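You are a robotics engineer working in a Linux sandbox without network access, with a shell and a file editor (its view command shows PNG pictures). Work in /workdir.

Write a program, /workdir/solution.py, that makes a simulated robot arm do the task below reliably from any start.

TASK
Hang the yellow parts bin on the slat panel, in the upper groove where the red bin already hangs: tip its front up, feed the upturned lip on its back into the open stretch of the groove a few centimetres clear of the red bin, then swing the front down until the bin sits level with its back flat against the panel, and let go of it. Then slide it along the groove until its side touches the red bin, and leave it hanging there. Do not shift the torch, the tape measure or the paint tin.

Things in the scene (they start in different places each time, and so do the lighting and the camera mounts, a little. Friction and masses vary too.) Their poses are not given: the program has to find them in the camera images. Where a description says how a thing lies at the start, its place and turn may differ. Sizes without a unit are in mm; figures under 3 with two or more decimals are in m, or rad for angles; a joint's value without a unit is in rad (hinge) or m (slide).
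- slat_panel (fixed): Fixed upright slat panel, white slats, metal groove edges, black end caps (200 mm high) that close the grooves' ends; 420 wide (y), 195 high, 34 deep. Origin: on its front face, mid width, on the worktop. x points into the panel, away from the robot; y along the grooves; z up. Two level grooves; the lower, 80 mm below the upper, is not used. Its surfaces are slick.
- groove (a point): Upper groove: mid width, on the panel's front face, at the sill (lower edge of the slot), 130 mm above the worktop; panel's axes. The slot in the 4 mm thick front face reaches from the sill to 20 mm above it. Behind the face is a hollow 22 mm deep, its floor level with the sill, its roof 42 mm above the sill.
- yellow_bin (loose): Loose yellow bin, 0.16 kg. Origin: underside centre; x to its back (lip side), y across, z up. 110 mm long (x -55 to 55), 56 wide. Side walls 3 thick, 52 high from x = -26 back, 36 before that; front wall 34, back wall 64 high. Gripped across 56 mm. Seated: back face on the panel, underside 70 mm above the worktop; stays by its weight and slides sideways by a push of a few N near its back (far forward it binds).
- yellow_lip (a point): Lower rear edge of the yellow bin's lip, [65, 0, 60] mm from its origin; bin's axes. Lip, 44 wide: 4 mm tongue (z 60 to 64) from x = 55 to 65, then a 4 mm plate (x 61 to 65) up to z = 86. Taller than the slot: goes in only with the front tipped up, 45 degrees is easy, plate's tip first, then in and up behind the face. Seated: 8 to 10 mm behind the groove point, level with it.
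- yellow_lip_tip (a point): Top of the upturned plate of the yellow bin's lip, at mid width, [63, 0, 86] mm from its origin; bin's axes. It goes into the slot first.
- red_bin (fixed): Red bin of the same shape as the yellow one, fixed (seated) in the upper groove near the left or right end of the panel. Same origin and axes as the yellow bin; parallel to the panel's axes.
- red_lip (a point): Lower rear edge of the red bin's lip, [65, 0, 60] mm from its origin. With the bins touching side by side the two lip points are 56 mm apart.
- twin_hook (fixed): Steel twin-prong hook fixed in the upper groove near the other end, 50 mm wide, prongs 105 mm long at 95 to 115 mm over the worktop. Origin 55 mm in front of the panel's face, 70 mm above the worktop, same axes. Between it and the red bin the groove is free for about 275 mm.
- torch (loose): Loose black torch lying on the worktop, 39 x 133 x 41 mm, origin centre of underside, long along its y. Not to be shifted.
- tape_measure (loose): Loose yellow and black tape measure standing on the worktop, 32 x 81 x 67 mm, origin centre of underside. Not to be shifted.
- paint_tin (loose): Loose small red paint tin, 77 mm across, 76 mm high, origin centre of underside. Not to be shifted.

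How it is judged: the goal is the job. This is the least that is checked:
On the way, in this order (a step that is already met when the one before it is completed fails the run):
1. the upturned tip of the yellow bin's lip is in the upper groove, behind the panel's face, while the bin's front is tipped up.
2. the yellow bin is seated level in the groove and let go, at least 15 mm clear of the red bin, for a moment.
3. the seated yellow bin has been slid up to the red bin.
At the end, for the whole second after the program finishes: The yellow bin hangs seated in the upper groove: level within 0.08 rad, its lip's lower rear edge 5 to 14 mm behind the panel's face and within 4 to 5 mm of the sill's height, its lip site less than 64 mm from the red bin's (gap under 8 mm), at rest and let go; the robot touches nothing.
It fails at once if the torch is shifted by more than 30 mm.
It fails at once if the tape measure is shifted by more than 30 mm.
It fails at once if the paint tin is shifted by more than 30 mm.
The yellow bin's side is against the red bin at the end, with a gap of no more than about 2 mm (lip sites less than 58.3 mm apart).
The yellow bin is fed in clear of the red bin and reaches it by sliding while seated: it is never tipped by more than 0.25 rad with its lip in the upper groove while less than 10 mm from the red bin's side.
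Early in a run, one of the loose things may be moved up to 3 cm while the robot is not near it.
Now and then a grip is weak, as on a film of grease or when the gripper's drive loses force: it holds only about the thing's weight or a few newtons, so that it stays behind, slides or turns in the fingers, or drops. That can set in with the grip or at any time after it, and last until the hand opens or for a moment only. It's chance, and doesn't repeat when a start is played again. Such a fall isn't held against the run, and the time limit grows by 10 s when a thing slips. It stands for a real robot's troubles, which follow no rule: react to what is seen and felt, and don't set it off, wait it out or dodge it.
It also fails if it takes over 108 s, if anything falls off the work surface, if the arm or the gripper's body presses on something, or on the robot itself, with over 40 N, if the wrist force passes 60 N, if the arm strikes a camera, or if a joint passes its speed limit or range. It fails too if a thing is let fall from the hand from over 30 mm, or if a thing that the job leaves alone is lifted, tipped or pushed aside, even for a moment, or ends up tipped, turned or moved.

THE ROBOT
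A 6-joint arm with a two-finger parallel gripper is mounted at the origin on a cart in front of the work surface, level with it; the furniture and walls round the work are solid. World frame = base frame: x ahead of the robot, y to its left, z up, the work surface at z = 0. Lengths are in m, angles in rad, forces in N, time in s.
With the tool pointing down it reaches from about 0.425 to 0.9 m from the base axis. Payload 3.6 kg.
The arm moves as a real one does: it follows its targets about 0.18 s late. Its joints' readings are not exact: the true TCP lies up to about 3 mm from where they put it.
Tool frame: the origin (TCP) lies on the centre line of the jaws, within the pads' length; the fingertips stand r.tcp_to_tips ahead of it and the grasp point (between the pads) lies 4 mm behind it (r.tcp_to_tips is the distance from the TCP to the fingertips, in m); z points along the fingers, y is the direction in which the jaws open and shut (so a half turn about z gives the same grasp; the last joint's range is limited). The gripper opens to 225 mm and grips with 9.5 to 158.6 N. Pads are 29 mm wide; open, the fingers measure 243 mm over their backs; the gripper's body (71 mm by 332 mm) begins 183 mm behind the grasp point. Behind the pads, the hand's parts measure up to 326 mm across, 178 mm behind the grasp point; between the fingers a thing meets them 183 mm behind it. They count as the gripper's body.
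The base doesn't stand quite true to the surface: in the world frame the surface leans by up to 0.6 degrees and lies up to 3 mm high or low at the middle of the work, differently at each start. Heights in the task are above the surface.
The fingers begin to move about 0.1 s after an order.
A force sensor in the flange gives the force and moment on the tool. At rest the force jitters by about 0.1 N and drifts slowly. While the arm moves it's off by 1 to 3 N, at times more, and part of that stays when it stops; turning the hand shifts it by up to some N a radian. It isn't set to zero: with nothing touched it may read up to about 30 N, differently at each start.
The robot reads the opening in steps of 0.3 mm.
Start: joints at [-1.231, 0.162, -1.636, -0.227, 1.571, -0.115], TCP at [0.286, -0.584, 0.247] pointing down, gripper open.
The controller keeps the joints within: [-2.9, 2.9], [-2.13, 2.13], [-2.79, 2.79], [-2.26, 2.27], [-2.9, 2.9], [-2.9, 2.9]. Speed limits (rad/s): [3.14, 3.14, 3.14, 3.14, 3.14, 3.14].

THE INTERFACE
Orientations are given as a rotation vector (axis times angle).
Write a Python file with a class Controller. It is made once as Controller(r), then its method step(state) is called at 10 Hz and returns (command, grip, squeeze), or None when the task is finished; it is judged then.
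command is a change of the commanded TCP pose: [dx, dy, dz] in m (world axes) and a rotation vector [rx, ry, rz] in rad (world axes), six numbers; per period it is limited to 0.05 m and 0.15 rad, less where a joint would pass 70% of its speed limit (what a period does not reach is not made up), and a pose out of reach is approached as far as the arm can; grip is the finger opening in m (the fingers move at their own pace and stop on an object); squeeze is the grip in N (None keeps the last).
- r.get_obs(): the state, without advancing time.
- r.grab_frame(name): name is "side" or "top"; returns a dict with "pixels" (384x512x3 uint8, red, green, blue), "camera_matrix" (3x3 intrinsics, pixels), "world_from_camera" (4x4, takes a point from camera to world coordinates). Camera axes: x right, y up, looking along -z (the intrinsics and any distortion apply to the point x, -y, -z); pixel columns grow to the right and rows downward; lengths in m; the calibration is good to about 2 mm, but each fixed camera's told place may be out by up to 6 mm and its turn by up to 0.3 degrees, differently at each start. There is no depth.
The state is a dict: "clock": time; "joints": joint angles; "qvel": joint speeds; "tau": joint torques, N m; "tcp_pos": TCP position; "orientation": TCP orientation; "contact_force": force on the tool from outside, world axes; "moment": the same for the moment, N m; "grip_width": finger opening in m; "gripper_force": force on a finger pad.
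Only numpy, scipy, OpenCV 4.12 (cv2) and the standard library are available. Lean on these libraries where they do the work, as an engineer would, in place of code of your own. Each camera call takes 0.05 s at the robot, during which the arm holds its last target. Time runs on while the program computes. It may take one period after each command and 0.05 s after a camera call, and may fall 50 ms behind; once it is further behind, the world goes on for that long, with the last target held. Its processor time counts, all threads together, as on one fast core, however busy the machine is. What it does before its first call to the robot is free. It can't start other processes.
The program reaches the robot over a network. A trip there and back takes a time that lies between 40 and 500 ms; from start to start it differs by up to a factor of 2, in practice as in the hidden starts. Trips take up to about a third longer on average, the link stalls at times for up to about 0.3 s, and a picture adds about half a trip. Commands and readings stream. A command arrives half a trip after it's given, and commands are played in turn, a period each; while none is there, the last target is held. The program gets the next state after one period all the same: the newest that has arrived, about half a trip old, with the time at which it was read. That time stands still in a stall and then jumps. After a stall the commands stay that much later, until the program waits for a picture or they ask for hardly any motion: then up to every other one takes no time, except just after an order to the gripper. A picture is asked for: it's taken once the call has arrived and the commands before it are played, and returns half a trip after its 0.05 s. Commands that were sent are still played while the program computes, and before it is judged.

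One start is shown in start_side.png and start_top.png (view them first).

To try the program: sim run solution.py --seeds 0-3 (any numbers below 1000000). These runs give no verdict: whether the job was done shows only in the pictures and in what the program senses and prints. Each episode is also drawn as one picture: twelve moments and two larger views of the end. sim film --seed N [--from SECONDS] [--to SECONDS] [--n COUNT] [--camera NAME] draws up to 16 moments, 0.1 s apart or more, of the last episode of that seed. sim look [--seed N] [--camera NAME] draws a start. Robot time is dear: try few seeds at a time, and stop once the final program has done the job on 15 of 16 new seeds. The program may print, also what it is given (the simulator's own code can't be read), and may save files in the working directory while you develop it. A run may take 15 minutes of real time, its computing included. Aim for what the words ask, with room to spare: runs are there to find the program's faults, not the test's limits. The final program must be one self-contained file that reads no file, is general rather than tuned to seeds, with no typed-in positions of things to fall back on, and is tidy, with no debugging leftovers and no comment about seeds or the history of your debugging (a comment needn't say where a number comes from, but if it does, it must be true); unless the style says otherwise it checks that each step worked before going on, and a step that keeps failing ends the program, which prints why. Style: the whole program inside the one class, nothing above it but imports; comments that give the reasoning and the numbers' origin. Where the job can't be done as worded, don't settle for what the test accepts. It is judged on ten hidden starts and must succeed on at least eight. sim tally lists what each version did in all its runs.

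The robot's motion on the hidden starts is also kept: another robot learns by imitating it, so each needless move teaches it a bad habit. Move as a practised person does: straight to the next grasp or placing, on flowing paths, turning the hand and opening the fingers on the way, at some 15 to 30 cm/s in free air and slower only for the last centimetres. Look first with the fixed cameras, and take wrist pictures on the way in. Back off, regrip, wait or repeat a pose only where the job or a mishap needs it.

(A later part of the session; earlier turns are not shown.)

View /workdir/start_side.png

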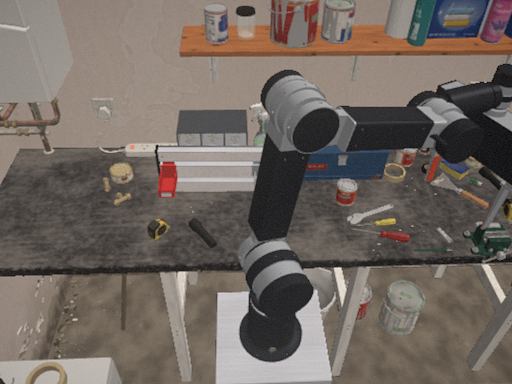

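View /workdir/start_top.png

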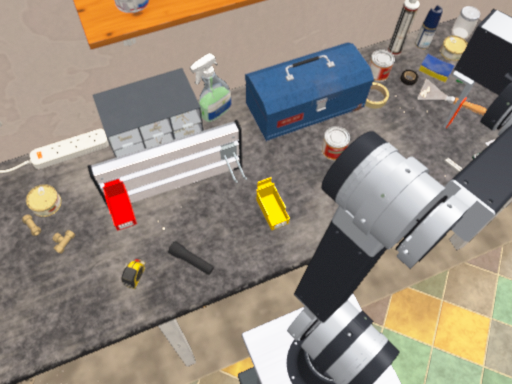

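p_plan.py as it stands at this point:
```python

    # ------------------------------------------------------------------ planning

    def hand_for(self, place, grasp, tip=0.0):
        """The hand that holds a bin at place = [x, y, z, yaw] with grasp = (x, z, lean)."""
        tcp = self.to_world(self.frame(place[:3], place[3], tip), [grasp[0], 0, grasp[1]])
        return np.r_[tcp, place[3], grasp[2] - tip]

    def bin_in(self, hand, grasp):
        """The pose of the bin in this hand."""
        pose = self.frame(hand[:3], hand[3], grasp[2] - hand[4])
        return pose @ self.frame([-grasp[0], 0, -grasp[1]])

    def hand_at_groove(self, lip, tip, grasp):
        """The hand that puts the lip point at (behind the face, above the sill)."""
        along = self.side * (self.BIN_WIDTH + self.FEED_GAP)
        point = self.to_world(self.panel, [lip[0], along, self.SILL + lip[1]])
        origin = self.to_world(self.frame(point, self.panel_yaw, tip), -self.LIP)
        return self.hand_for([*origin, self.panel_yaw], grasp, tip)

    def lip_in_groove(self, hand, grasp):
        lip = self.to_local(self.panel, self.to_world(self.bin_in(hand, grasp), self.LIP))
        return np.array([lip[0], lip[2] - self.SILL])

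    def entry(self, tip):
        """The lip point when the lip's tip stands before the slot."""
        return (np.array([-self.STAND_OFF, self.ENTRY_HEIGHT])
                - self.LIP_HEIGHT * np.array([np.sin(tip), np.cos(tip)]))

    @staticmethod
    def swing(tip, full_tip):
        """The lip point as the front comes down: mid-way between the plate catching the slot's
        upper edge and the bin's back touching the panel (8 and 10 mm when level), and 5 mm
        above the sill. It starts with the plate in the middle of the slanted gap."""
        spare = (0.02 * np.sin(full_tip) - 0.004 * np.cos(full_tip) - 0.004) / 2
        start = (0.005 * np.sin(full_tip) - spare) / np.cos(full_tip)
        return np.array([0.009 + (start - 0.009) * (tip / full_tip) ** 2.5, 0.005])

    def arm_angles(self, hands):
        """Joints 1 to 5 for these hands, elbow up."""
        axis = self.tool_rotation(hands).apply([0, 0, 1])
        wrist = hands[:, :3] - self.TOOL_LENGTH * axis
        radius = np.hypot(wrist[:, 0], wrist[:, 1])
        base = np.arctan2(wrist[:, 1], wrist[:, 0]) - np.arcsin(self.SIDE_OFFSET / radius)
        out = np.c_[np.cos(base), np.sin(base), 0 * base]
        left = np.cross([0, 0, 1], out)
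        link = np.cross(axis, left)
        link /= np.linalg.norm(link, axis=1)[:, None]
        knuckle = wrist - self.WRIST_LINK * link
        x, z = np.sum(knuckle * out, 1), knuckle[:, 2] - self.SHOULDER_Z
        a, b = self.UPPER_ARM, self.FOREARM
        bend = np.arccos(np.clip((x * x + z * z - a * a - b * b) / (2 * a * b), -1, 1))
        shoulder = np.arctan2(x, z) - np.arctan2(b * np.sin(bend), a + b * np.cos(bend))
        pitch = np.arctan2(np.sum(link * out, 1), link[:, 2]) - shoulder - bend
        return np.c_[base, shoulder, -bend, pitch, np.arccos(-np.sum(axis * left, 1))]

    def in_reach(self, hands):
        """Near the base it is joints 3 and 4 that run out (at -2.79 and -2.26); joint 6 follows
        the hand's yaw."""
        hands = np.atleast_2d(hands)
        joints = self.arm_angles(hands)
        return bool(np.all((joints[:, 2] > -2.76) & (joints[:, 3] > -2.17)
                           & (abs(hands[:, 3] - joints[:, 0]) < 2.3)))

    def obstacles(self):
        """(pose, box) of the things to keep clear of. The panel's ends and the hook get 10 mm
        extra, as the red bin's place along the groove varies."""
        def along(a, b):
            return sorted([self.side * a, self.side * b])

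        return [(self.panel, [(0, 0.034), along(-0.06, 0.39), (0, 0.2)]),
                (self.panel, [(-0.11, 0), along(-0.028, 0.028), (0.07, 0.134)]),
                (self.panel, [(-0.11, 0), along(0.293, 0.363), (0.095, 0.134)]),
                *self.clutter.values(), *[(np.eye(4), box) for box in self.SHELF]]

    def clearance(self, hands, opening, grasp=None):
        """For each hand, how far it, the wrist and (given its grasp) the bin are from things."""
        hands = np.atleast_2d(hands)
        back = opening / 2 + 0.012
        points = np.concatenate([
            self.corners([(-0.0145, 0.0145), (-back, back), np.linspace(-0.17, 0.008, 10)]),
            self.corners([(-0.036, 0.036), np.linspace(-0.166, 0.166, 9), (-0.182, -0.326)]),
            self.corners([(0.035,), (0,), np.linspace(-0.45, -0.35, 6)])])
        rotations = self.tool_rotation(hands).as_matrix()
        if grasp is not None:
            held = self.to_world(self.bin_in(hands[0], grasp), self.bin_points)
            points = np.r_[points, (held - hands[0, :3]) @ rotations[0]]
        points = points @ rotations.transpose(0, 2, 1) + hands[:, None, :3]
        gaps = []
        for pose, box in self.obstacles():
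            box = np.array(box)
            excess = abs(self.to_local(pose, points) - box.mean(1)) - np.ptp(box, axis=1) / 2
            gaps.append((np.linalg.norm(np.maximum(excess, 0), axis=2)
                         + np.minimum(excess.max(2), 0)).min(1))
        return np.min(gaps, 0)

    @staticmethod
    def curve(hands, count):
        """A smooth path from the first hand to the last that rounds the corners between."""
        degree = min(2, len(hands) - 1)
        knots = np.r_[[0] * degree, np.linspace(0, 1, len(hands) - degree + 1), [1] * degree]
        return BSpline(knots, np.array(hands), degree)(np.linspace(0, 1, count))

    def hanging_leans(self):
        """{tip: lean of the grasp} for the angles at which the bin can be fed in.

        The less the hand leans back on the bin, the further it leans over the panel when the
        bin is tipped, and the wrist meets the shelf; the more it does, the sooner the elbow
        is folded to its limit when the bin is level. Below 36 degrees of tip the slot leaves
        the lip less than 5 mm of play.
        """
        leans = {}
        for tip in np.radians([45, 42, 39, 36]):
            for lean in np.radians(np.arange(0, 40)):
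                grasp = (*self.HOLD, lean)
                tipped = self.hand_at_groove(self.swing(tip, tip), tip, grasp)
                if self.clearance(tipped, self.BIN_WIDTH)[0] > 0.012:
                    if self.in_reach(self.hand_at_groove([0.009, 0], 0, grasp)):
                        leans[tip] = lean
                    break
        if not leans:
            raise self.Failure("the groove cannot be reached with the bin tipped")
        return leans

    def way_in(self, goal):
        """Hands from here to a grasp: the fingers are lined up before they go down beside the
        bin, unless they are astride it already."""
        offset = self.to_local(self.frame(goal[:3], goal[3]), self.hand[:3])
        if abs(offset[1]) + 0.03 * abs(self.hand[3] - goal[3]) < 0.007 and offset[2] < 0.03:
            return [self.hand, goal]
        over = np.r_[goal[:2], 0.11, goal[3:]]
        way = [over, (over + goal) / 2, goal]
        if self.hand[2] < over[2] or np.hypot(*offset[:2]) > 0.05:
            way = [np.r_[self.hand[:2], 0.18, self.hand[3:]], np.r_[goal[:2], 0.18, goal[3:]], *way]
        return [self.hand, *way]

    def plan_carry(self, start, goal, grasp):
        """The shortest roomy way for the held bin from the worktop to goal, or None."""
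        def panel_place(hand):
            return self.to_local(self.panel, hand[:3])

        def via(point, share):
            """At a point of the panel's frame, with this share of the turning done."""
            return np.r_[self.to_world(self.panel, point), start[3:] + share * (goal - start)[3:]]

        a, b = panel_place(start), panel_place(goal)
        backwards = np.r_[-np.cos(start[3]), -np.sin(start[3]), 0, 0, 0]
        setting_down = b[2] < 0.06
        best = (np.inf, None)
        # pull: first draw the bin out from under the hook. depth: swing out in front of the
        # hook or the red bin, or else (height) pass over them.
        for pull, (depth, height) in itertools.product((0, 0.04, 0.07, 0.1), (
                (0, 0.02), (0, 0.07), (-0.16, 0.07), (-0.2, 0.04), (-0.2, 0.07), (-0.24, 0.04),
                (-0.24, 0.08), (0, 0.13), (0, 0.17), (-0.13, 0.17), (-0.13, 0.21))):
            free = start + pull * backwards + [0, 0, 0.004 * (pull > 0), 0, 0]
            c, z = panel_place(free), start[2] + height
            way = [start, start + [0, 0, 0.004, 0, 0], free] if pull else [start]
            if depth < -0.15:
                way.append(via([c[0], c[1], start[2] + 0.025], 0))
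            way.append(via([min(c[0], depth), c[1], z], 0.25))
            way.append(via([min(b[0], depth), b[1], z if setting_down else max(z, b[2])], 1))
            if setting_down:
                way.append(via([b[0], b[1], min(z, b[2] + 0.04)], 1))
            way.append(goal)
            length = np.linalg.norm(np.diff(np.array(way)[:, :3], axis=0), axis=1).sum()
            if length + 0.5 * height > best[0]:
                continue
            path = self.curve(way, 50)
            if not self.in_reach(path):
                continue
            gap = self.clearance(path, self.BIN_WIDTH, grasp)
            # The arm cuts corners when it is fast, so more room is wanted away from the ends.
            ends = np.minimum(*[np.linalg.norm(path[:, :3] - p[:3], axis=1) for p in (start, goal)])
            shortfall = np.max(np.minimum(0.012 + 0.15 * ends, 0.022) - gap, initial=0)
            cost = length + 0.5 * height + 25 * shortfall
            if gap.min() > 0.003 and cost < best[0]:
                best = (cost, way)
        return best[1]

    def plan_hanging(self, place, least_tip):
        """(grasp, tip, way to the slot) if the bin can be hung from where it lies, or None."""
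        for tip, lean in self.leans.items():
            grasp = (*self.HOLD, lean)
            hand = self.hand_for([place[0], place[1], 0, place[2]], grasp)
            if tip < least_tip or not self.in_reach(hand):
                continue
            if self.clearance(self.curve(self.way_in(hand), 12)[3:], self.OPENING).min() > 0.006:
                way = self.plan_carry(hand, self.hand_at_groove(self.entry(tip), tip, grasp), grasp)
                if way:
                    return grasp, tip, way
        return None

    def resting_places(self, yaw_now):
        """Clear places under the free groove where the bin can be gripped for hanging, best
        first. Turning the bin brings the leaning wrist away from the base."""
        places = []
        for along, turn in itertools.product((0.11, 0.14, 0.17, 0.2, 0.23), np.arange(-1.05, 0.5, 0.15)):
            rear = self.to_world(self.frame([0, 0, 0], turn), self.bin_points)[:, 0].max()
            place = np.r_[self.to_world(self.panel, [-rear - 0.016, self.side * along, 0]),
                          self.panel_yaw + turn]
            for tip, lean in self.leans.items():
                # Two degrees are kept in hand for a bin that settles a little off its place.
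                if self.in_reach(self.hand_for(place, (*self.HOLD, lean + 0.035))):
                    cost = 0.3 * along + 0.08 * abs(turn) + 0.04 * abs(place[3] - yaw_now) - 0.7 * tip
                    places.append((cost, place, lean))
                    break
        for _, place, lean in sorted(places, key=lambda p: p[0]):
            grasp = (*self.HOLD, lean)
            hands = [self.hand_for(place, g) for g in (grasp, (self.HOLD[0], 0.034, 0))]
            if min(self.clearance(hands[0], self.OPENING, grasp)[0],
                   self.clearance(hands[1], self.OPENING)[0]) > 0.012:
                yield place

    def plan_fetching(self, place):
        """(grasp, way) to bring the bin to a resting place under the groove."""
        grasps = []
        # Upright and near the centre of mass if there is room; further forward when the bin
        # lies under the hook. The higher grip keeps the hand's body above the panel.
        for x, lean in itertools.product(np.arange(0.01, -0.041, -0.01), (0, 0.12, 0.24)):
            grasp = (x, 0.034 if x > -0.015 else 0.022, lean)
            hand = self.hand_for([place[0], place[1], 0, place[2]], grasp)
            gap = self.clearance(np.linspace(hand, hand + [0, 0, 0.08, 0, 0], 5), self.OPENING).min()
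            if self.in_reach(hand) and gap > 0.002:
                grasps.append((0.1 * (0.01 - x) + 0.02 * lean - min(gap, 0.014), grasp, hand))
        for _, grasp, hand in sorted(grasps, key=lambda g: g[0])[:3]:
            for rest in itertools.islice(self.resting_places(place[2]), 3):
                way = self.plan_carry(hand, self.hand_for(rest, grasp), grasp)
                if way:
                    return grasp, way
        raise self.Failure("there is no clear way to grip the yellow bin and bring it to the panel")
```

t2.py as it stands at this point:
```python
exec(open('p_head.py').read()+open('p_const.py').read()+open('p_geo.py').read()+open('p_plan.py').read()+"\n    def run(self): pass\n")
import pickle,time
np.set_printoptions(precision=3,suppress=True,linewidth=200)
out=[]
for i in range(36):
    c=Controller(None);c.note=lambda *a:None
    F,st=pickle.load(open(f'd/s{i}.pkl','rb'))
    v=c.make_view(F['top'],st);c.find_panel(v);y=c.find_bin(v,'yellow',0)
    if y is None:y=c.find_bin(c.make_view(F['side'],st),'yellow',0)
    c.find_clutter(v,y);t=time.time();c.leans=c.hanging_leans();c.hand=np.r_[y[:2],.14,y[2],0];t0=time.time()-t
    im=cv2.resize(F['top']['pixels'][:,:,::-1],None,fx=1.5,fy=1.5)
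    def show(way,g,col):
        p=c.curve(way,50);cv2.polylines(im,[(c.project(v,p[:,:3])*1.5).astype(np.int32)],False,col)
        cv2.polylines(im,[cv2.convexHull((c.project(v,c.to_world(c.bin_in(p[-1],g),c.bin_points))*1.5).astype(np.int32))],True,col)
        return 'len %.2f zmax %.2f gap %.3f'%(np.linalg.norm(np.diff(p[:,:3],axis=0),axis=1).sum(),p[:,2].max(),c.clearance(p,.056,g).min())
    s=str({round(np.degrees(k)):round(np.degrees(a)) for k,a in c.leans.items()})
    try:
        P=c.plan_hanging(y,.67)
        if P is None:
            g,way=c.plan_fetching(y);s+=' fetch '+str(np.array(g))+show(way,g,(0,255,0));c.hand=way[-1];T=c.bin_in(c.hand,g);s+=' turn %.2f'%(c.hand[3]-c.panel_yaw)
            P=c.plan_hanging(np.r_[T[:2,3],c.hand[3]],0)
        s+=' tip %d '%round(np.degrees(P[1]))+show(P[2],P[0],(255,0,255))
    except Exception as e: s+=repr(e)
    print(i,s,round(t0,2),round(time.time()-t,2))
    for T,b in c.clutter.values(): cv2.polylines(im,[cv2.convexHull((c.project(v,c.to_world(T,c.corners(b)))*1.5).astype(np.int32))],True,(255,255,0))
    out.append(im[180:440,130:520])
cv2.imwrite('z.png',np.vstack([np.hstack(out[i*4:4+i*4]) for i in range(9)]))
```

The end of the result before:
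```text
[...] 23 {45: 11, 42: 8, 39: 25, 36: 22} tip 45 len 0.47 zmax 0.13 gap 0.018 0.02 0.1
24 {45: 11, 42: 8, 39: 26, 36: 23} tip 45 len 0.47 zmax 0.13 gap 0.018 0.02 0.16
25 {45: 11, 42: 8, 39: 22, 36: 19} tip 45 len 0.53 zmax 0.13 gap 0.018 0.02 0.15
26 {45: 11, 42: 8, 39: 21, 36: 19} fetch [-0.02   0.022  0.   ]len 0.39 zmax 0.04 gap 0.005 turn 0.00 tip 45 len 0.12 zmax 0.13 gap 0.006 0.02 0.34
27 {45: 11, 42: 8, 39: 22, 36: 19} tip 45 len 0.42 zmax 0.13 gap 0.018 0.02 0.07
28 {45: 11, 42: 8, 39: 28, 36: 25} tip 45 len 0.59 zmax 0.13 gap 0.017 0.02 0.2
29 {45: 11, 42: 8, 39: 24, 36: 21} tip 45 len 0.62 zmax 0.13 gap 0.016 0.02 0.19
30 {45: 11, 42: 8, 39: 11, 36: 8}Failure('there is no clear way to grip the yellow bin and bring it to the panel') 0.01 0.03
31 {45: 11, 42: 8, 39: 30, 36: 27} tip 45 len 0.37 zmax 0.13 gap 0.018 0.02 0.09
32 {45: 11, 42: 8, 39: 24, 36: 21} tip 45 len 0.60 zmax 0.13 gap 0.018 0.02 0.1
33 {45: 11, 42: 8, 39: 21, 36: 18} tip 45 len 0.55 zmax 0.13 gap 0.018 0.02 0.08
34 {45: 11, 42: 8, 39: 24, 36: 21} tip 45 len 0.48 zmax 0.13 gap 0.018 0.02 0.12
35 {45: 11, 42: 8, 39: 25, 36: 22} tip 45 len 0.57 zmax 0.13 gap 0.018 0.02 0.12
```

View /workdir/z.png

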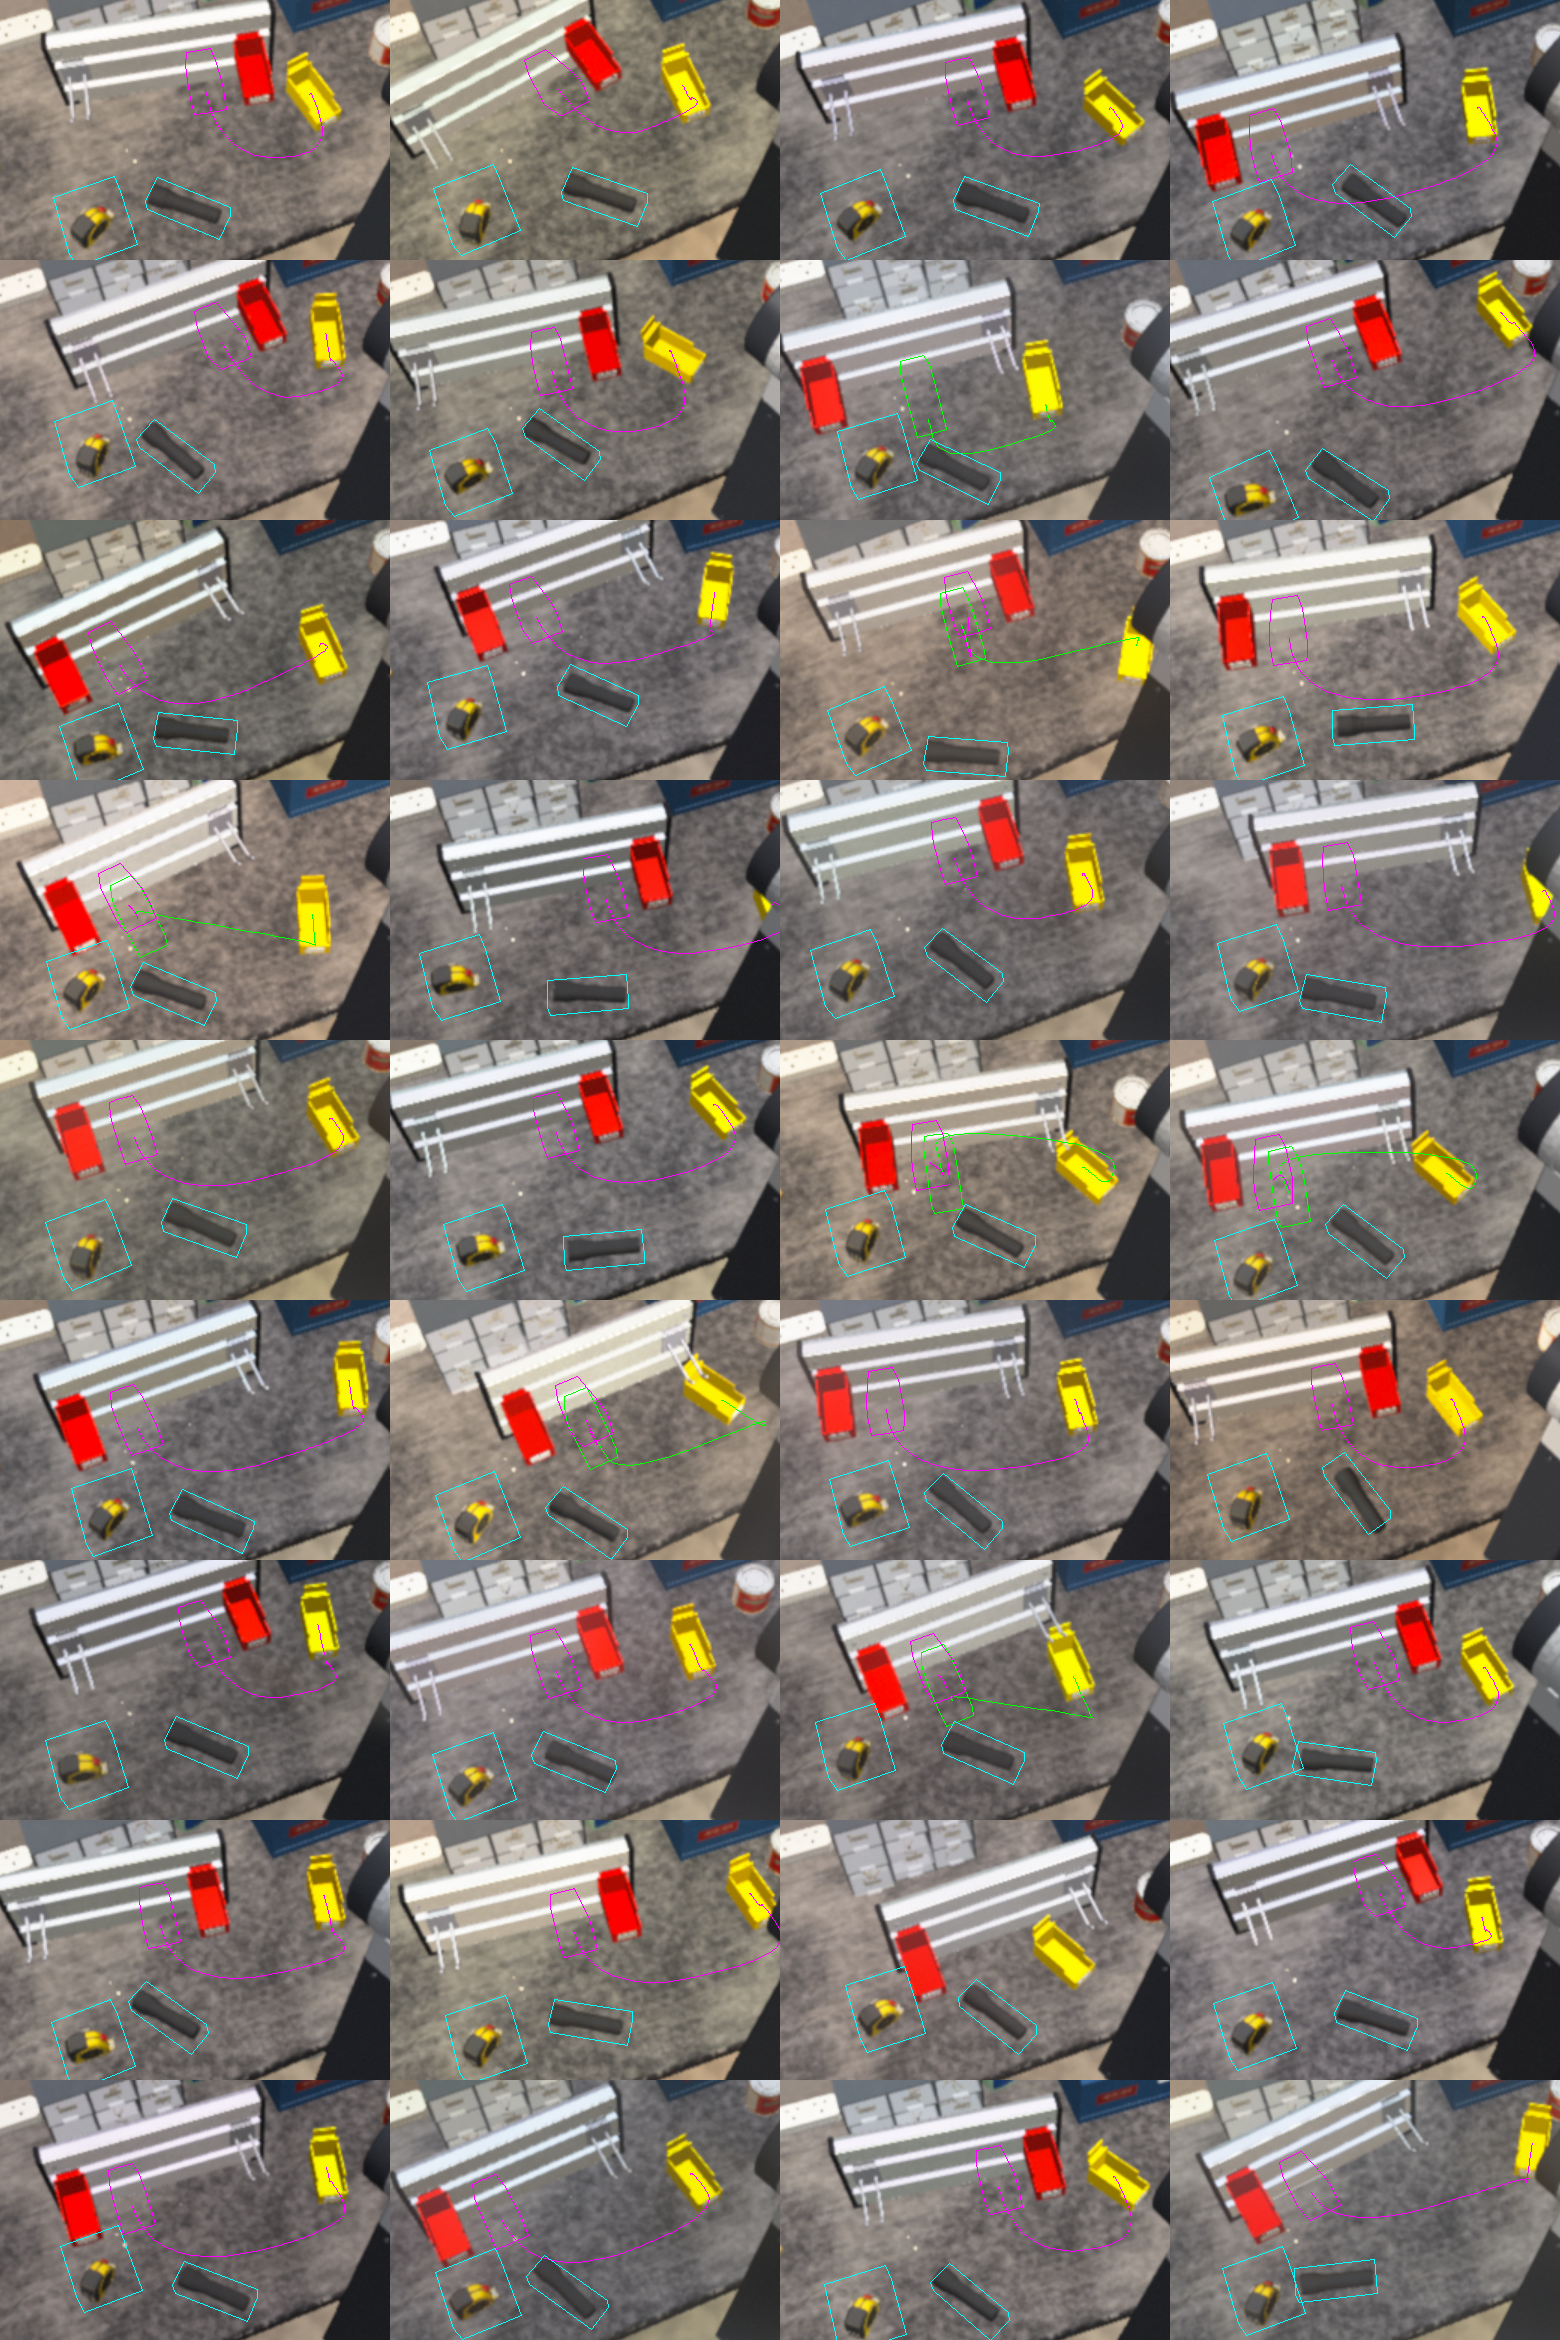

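```bash
cd /workdir; python3 - <<'E'
s=open('p_plan.py').read()
a=s.index("            for lean in np.radians(np.arange(0, 40)):");b=s.index("        if not leans:")
s=s[:a]+'''            options = np.radians(np.arange(45, -1, -1))
            tipped = [self.hand_at_groove(self.swing(tip, tip), tip, (*self.HOLD, a)) for a in options]
            clear = np.minimum.accumulate(self.clearance(tipped, self.BIN_WIDTH)) > 0.011
            lean = options[clear].min(initial=options[0])
            if self.in_reach(self.hand_at_groove([0.009, 0], 0, (*self.HOLD, lean))):
                leans[tip] = lean
'''+s[b:]
s=s.replace("(0, 0.02), (0, 0.07), (-0.16, 0.07),","(0, 0.02), (0, 0.07), (-0.12, 0.04), (-0.16, 0.07),")
s=s.replace("cost = length + 0.5 * height + 25 * shortfall","cost = length + 0.5 * height + pull + 25 * shortfall")
open('p_plan.py','w').write(s)
E
python3 t2.py
```

```text
0 {42: 30, 39: 27, 36: 24} fetch [0.01  0.034 0.   ]len 0.43 zmax 0.07 gap 0.016 turn -0.45 tip 42 len 0.13 zmax 0.13 gap 0.016 0.01 0.12
1 {42: 29, 39: 26, 36: 24} fetch [0.01  0.034 0.   ]len 0.48 zmax 0.10 gap 0.016 turn -0.60 tip 42 len 0.14 zmax 0.13 gap 0.016 0.01 0.2
2 {42: 30, 39: 27, 36: 24} fetch [0.01  0.034 0.   ]len 0.56 zmax 0.10 gap 0.016 turn -0.15 tip 42 len 0.18 zmax 0.13 gap 0.016 0.01 0.13
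3 {45: 26, 42: 23, 39: 20, 36: 18} fetch [0.01  0.034 0.   ]len 0.61 zmax 0.20 gap 0.016 turn -0.15 tip 45 len 0.26 zmax 0.19 gap 0.016 0.01 0.3
4 {42: 28, 39: 25, 36: 22} fetch [0.01  0.034 0.   ]len 0.50 zmax 0.10 gap 0.016 turn -0.60 tip 42 len 0.15 zmax 0.13 gap 0.016 0.01 0.18
5 {45: 30, 42: 27, 39: 25, 36: 22} tip 42 len 0.46 zmax 0.23 gap 0.018 0.02 0.06
6 {45: 25, 42: 23, 39: 20, 36: 17} fetch [-0.04   0.022  0.   ]len 0.43 zmax 0.10 gap 0.010 turn -0.45 tip 45 len 0.30 zmax 0.19 gap 0.016 0.01 0.29
7 {42: 30, 39: 27, 36: 24} tip 42 len 0.56 zmax 0.23 gap 0.018 0.01 0.09
8 {45: 27, 42: 24, 39: 21, 36: 19} fetch [0.01  0.034 0.   ]len 0.48 zmax 0.05 gap 0.007 turn -0.45 tip 45 len 0.16 zmax 0.15 gap 0.006 0.01 0.4
9 {42: 31, 39: 28, 36: 26} fetch [0.01  0.034 0.   ]len 0.59 zmax 0.20 gap 0.016 turn -0.60 tip 42 len 0.12 zmax 0.13 gap 0.006 0.01 0.37
10 {39: 28, 36: 25} fetch [0.01  0.034 0.   ]len 0.45 zmax 0.07 gap 0.016 turn -0.45 tip 39 len 0.13 zmax 0.13 gap 0.016 0.01 0.11
11 {45: 30, 42: 28, 39: 25, 36: 22} fetch [0.01  0.034 0.   ]len 0.67 zmax 0.20 gap 0.016 turn -0.15 tip 45 len 0.25 zmax 0.19 gap 0.016 0.01 0.32
12 {45: 30, 42: 27, 39: 24, 36: 22} fetch [0.01  0.034 0.   ]len 0.43 zmax 0.05 gap 0.016 turn -0.45 tip 45 len 0.25 zmax 0.19 gap 0.016 0.01 0.22
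13 {42: 21, 39: 18, 36: 15} fetch [0.01  0.034 0.   ]len 0.67 zmax 0.20 gap 0.016 turn 0.00 tip 42 len 0.18 zmax 0.13 gap 0.016 0.01 0.2
14 {42: 32, 39: 29, 36: 27} fetch [0.01  0.034 0.   ]len 0.44 zmax 0.10 gap 0.015 turn -0.45 tip 42 len 0.13 zmax 0.13 gap 0.016 0.01 0.22
15 {45: 30, 42: 27, 39: 24, 36: 21} fetch [0.01  0.034 0.   ]len 0.55 zmax 0.10 gap 0.016 turn -0.45 tip 45 len 0.14 zmax 0.13 gap 0.016 0.01 0.14
16 {42: 31, 39: 28, 36: 26} fetch [0.01  0.034 0.   ]len 0.54 zmax 0.10 gap 0.014 turn -0.45 tip 42 len 0.14 zmax 0.13 gap 0.016 0.01 0.23
17 {42: 29, 39: 27, 36: 24} tip 42 len 0.53 zmax 0.23 gap 0.018 0.01 0.09
18 {45: 26, 42: 23, 39: 20, 36: 17} fetch [0.01  0.034 0.   ]len 0.56 zmax 0.10 gap 0.005 turn -0.30 tip 45 len 0.12 zmax 0.13 gap 0.007 0.01 0.39
19 {45: 30, 42: 27, 39: 24, 36: 21} fetch [-0.01   0.034  0.   ]len 0.66 zmax 0.20 gap 0.005 turn -0.15 tip 45 len 0.12 zmax 0.13 gap 0.007 0.01 0.4
20 {45: 29, 42: 26, 39: 23, 36: 20} fetch [0.01  0.034 0.   ]len 0.65 zmax 0.20 gap 0.016 turn -0.45 tip 45 len 0.12 zmax 0.13 gap 0.006 0.01 0.39
21 {42: 23, 39: 20, 36: 17} fetch [-0.02   0.022  0.   ]len 0.53 zmax 0.06 gap 0.004 turn -0.45 tip 39 len 0.13 zmax 0.13 gap 0.016 0.01 0.25
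22 {45: 37, 42: 34, 39: 31, 36: 28} fetch [0.01  0.034 0.   ]len 0.64 zmax 0.20 gap 0.016 turn -0.30 tip 45 len 0.25 zmax 0.19 gap 0.016 0.01 0.38
23 {45: 30, 42: 27, 39: 24, 36: 21} fetch [0.01  0.034 0.   ]len 0.54 zmax 0.20 gap 0.016 turn -0.30 tip 45 len 0.12 zmax 0.13 gap 0.007 0.01 0.35
24 {42: 29, 39: 26, 36: 23} fetch [0.01  0.034 0.   ]len 0.48 zmax 0.10 gap 0.016 turn -0.60 tip 42 len 0.13 zmax 0.13 gap 0.016 0.01 0.19
25 {45: 28, 42: 25, 39: 22, 36: 19} fetch [0.01  0.034 0.   ]len 0.62 zmax 0.24 gap 0.016 turn -0.45 tip 45 len 0.25 zmax 0.19 gap 0.016 0.01 0.29
26 {45: 27, 42: 24, 39: 21, 36: 18} fetch [-0.02   0.022  0.   ]len 0.41 zmax 0.06 gap 0.004 turn -0.60 tip 45 len 0.26 zmax 0.19 gap 0.016 0.02 0.31
27 {42: 25, 39: 22, 36: 19} fetch [0.01  0.034 0.   ]len 0.46 zmax 0.10 gap 0.016 turn -0.45 tip 42 len 0.14 zmax 0.13 gap 0.016 0.01 0.19
28 {42: 30, 39: 27, 36: 25} fetch [0.01  0.034 0.   ]len 0.67 zmax 0.24 gap 0.016 turn -0.30 tip 42 len 0.25 zmax 0.19 gap 0.016 0.01 0.33
29 {45: 30, 42: 27, 39: 24, 36: 21} tip 45 len 0.57 zmax 0.23 gap 0.018 0.01 0.08
30 {45: 17, 42: 14, 39: 11, 36: 8}Failure('there is no clear way to grip the yellow bin and bring it to the panel') 0.01 0.03
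31 {39: 30, 36: 27} fetch [0.01  0.034 0.   ]len 0.36 zmax 0.07 gap 0.016 turn -0.60 tip 39 len 0.13 zmax 0.13 gap 0.016 0.01 0.1
32 {45: 30, 42: 27, 39: 24, 36: 21} fetch [0.01  0.034 0.   ]len 0.59 zmax 0.20 gap 0.016 turn -0.45 tip 45 len 0.15 zmax 0.13 gap 0.016 0.01 0.23
33 {45: 26, 42: 23, 39: 21, 36: 18} fetch [0.01  0.034 0.   ]len 0.54 zmax 0.20 gap 0.016 turn -0.45 tip 45 len 0.14 zmax 0.13 gap 0.006 0.02 0.33
34 {42: 27, 39: 24, 36: 21} tip 42 len 0.48 zmax 0.13 gap 0.018 0.02 0.14
35 {42: 28, 39: 25, 36: 22} fetch [0.01  0.034 0.   ]len 0.57 zmax 0.10 gap 0.016 turn -0.60 tip 42 len 0.14 zmax 0.13 gap 0.016 0.01 0.2
```

```bash
cd /workdir; python3 - <<'E'
s=open('p_plan.py').read()
a=s.index("        # pull: first draw");b=s.index("            if length + 0.5")
s=s[:a]+'''        # depth, height: swing out in front of the hook or the red bin, or else pass over them.
        # share: of the turning, done while rising. pull: first draw the bin from under the hook.
        routes = ((-0.105, 0.03), (0, 0.04), (-0.12, 0.05), (-0.16, 0.07), (-0.2, 0.04),
                  (-0.2, 0.08), (-0.23, 0.05), (-0.23, 0.1), (-0.1, 0.16), (-0.13, 0.2))
        straight_up = np.linspace(start, start + [0, 0, 0.06, 0, 0], 4)
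        boxed_in = self.clearance(straight_up, self.BIN_WIDTH, grasp).min() < 0.012
        for pull, (depth, height), share in itertools.product(
                (0, 0.04, 0.07, 0.1) if boxed_in else (0,), routes, (0.2, 0.6)):
            free = start + pull * backwards + [0, 0, 0.004 * (pull > 0), 0, 0]
            c, z = panel_place(free), start[2] + height
            way = [start, start + [0, 0, 0.004, 0, 0], free] if pull else [start]
            if depth < -0.15:
                way.append(via([c[0], c[1], start[2] + 0.025], 0))
            way.append(via([min(c[0], depth), c[1], z], share))
            way.append(via([min(b[0], depth), b[1], z if setting_down else max(z, b[2])], 1))
            if setting_down:
                way.append(via([b[0], b[1], min(z, b[2] + 0.06)], 1))
            way.append(goal)
            length = np.linalg.norm(np.diff(np.array(way)[:, :3], axis=0), axis=1).sum()
'''+s[b:]
s=s.replace("np.minimum(0.012 + 0.15 * ends, 0.022)","np.minimum(0.008 + 0.1 * ends, 0.02)").replace("self.curve(way, 50)","self.curve(way, 40)")
s=s.replace("(0.11, 0.14, 0.17, 0.2, 0.23), np.arange(-1.05, 0.5, 0.15)","np.arange(0.11, 0.24, 0.02), np.arange(-1.05, 0.8, 0.15)")
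open('p_plan.py','w').write(s)
E
python3 t2.py; cat > t3.py <<'E'
exec(open('t2.py').read().replace('range(36)','[30]').split("cv2.imwrite")[0])
for along in(.15,.19,.21,.23):
  for turn in(-.9,-.6,-.3,0,.3,.6):
    rear = c.to_world(c.frame([0, 0, 0], turn), c.bin_points)[:, 0].max()
    place = np.r_[c.to_world(c.panel, [-rear - 0.016, c.side * along, 0]),c.panel_yaw + turn]
    print(along,turn,max([a for a in range(30) if c.in_reach(c.hand_for(place,(.01,.024,np.radians(a))))],default=-1),c.clearance(c.hand_for(place,(.01,.024,.2)),.076,(.01,.024,.2)),c.clearance(c.hand_for(place,(.01,.034,0)),.076))
E
python3 t3.py
```

```text
0 {42: 30, 39: 27, 36: 24} fetch [0.01  0.034 0.   ]len 0.50 zmax 0.11 gap 0.016 turn -0.30 tip 42 len 0.13 zmax 0.13 gap 0.016 0.02 0.13
1 {42: 29, 39: 26, 36: 24} fetch [0.01  0.034 0.   ]len 0.46 zmax 0.11 gap 0.016 turn -0.60 tip 42 len 0.12 zmax 0.13 gap 0.016 0.02 0.13
2 {42: 30, 39: 27, 36: 24} fetch [0.01  0.034 0.   ]len 0.59 zmax 0.11 gap 0.016 turn -0.15 tip 42 len 0.17 zmax 0.13 gap 0.016 0.02 0.12
3 {45: 26, 42: 23, 39: 20, 36: 18} fetch [0.01  0.034 0.   ]len 0.59 zmax 0.19 gap 0.013 turn -0.15 tip 45 len 0.12 zmax 0.13 gap 0.007 0.01 0.16
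4 {42: 28, 39: 25, 36: 22} fetch [0.01  0.034 0.   ]len 0.47 zmax 0.07 gap 0.016 turn -0.60 tip 42 len 0.13 zmax 0.13 gap 0.016 0.02 0.11
5 {45: 30, 42: 27, 39: 25, 36: 22} tip 42 len 0.45 zmax 0.22 gap 0.018 0.02 0.06
6 {45: 25, 42: 23, 39: 20, 36: 17} fetch [-0.04   0.022  0.   ]len 0.46 zmax 0.12 gap 0.007 turn -0.30 tip 45 len 0.16 zmax 0.13 gap 0.008 0.02 0.27
7 {42: 30, 39: 27, 36: 24} tip 42 len 0.55 zmax 0.22 gap 0.015 0.02 0.08
8 {45: 27, 42: 24, 39: 21, 36: 19} fetch [0.01  0.034 0.   ]len 0.59 zmax 0.19 gap 0.009 turn -0.45TypeError("'NoneType' object is not subscriptable") 0.02 0.42
9 {42: 31, 39: 28, 36: 26} fetch [0.01  0.034 0.   ]len 0.54 zmax 0.11 gap 0.013 turn -0.60 tip 42 len 0.12 zmax 0.13 gap 0.007 0.02 0.15
10 {39: 28, 36: 25} fetch [0.01  0.034 0.   ]len 0.45 zmax 0.07 gap 0.016 turn -0.45 tip 39 len 0.11 zmax 0.13 gap 0.016 0.02 0.12
11 {45: 30, 42: 28, 39: 25, 36: 22} fetch [0.01  0.034 0.   ]len 0.66 zmax 0.23 gap 0.016 turn -0.15 tip 45 len 0.12 zmax 0.13 gap 0.012 0.02 0.16
12 {45: 30, 42: 27, 39: 24, 36: 22} fetch [0.01  0.034 0.   ]len 0.46 zmax 0.10 gap 0.016 turn -0.45 tip 45 len 0.12 zmax 0.13 gap 0.012 0.01 0.12
13 {42: 21, 39: 18, 36: 15} fetch [0.01  0.034 0.   ]len 0.65 zmax 0.11 gap 0.016 turn 0.00 tip 42 len 0.17 zmax 0.13 gap 0.016 0.02 0.12
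14 {42: 32, 39: 29, 36: 27} fetch [0.01  0.034 0.   ]len 0.46 zmax 0.11 gap 0.016 turn -0.45 tip 42 len 0.12 zmax 0.13 gap 0.016 0.02 0.12
15 {45: 30, 42: 27, 39: 24, 36: 21} fetch [0.01  0.034 0.   ]len 0.54 zmax 0.07 gap 0.016 turn -0.45 tip 45 len 0.12 zmax 0.13 gap 0.016 0.02 0.13
16 {42: 31, 39: 28, 36: 26} fetch [0.01  0.034 0.   ]len 0.56 zmax 0.11 gap 0.016 turn -0.45 tip 42 len 0.12 zmax 0.13 gap 0.016 0.02 0.12
17 {42: 29, 39: 27, 36: 24} tip 42 len 0.52 zmax 0.22 gap 0.016 0.02 0.08
18 {45: 26, 42: 23, 39: 20, 36: 17} fetch [0.01  0.034 0.   ]len 0.56 zmax 0.11 gap 0.005 turn -0.30 tip 45 len 0.12 zmax 0.13 gap 0.008 0.01 0.37
19 {45: 30, 42: 27, 39: 24, 36: 21} fetch [-0.01   0.034  0.   ]len 0.67 zmax 0.23 gap 0.004 turn -0.15 tip 45 len 0.12 zmax 0.13 gap 0.004 0.02 0.4
20 {45: 29, 42: 26, 39: 23, 36: 20} fetch [0.01  0.034 0.   ]len 0.64 zmax 0.19 gap 0.015 turn -0.45 tip 45 len 0.12 zmax 0.13 gap 0.003 0.02 0.18
21 {42: 23, 39: 20, 36: 17} fetch [-0.02   0.022  0.   ]len 0.51 zmax 0.06 gap 0.004 turn -0.60 tip 42 len 0.12 zmax 0.13 gap 0.013 0.02 0.34
22 {45: 37, 42: 34, 39: 31, 36: 28} fetch [0.01  0.034 0.   ]len 0.65 zmax 0.23 gap 0.016 turn -0.30 tip 45 len 0.12 zmax 0.13 gap 0.008 0.01 0.15
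23 {45: 30, 42: 27, 39: 24, 36: 21} fetch [0.01  0.034 0.   ]len 0.53 zmax 0.11 gap 0.014 turn -0.30 tip 45 len 0.13 zmax 0.13 gap 0.005 0.01 0.13
24 {42: 29, 39: 26, 36: 23} fetch [0.01  0.034 0.   ]len 0.50 zmax 0.11 gap 0.016 turn -0.60 tip 42 len 0.12 zmax 0.13 gap 0.016 0.01 0.11
25 {45: 28, 42: 25, 39: 22, 36: 19} fetch [0.01  0.034 0.   ]len 0.62 zmax 0.19 gap 0.009 turn -0.15 tip 45 len 0.17 zmax 0.13 gap 0.005 0.01 0.15
26 {45: 27, 42: 24, 39: 21, 36: 18} fetch [-0.02   0.022  0.   ]len 0.43 zmax 0.07 gap 0.004 turn -0.60 tip 45 len 0.13 zmax 0.13 gap 0.007 0.01 0.32
27 {42: 25, 39: 22, 36: 19} fetch [0.01  0.034 0.   ]len 0.47 zmax 0.11 gap 0.016 turn -0.45 tip 42 len 0.12 zmax 0.13 gap 0.016 0.01 0.11
28 {42: 30, 39: 27, 36: 25} fetch [0.01  0.034 0.   ]len 0.61 zmax 0.11 gap 0.016 turn -0.30 tip 42 len 0.11 zmax 0.13 gap 0.008 0.01 0.13
29 {45: 30, 42: 27, 39: 24, 36: 21} tip 45 len 0.55 zmax 0.22 gap 0.014 0.01 0.07
30 {45: 17, 42: 14, 39: 11, 36: 8}Failure('there is no clear way to grip the yellow bin and bring it to the panel') 0.01 0.03
31 {39: 30, 36: 27} fetch [0.01  0.034 0.   ]len 0.36 zmax 0.07 gap 0.016 turn -0.60 tip 39 len 0.11 zmax 0.13 gap 0.016 0.01 0.1
32 {45: 30, 42: 27, 39: 24, 36: 21} fetch [0.01  0.034 0.   ]len 0.59 zmax 0.11 gap 0.015 turn -0.45 tip 45 len 0.13 zmax 0.13 gap 0.014 0.01 0.14
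33 {45: 26, 42: 23, 39: 21, 36: 18} fetch [0.01  0.034 0.   ]len 0.55 zmax 0.11 gap 0.010 turn -0.15 tip 42 len 0.12 zmax 0.13 gap 0.009 0.01 0.14
34 {42: 27, 39: 24, 36: 21} tip 42 len 0.46 zmax 0.13 gap 0.017 0.01 0.06
35 {42: 28, 39: 25, 36: 22} fetch [0.01  0.034 0.   ]len 0.60 zmax 0.11 gap 0.016 turn -0.60 tip 42 len 0.12 zmax 0.13 gap 0.016 0.01 0.11
30 {45: 17, 42: 14, 39: 11, 36: 8}Failure('there is no clear way to grip the yellow bin and bring it to the panel') 0.01 0.03
0.15 -0.9 21 [-0.005] [0.016]
0.15 -0.6 12 [-0.005] [0.016]
0.15 -0.3 9 [-0.003] [0.016]
0.15 0 9 [0.007] [0.011]
0.15 0.3 9 [0.005] [0.005]
0.15 0.6 10 [0.004] [0.004]
0.19 -0.9 16 [-0.005] [0.016]
0.19 -0.6 10 [0.01] [0.016]
0.19 -0.3 8 [0.016] [0.016]
0.19 0 8 [0.016] [0.038]
0.19 0.3 8 [0.016] [0.016]
0.19 0.6 10 [0.01] [0.016]
0.21 -0.9 15 [-0.005] [0.016]
0.21 -0.6 10 [0.01] [0.016]
0.21 -0.3 8 [0.016] [0.016]
0.21 0 8 [0.016] [0.033]
0.21 0.3 9 [0.016] [0.016]
0.21 0.6 10 [0.01] [0.016]
0.23 -0.9 14 [-0.005] [0.013]
0.23 -0.6 10 [0.01] [0.008]
0.23 -0.3 8 [0.012] [0.008]
0.23 0 8 [0.013] [0.013]
0.23 0.3 9 [0.007] [0.014]
0.23 0.6 11 [0.007] [0.016]
```

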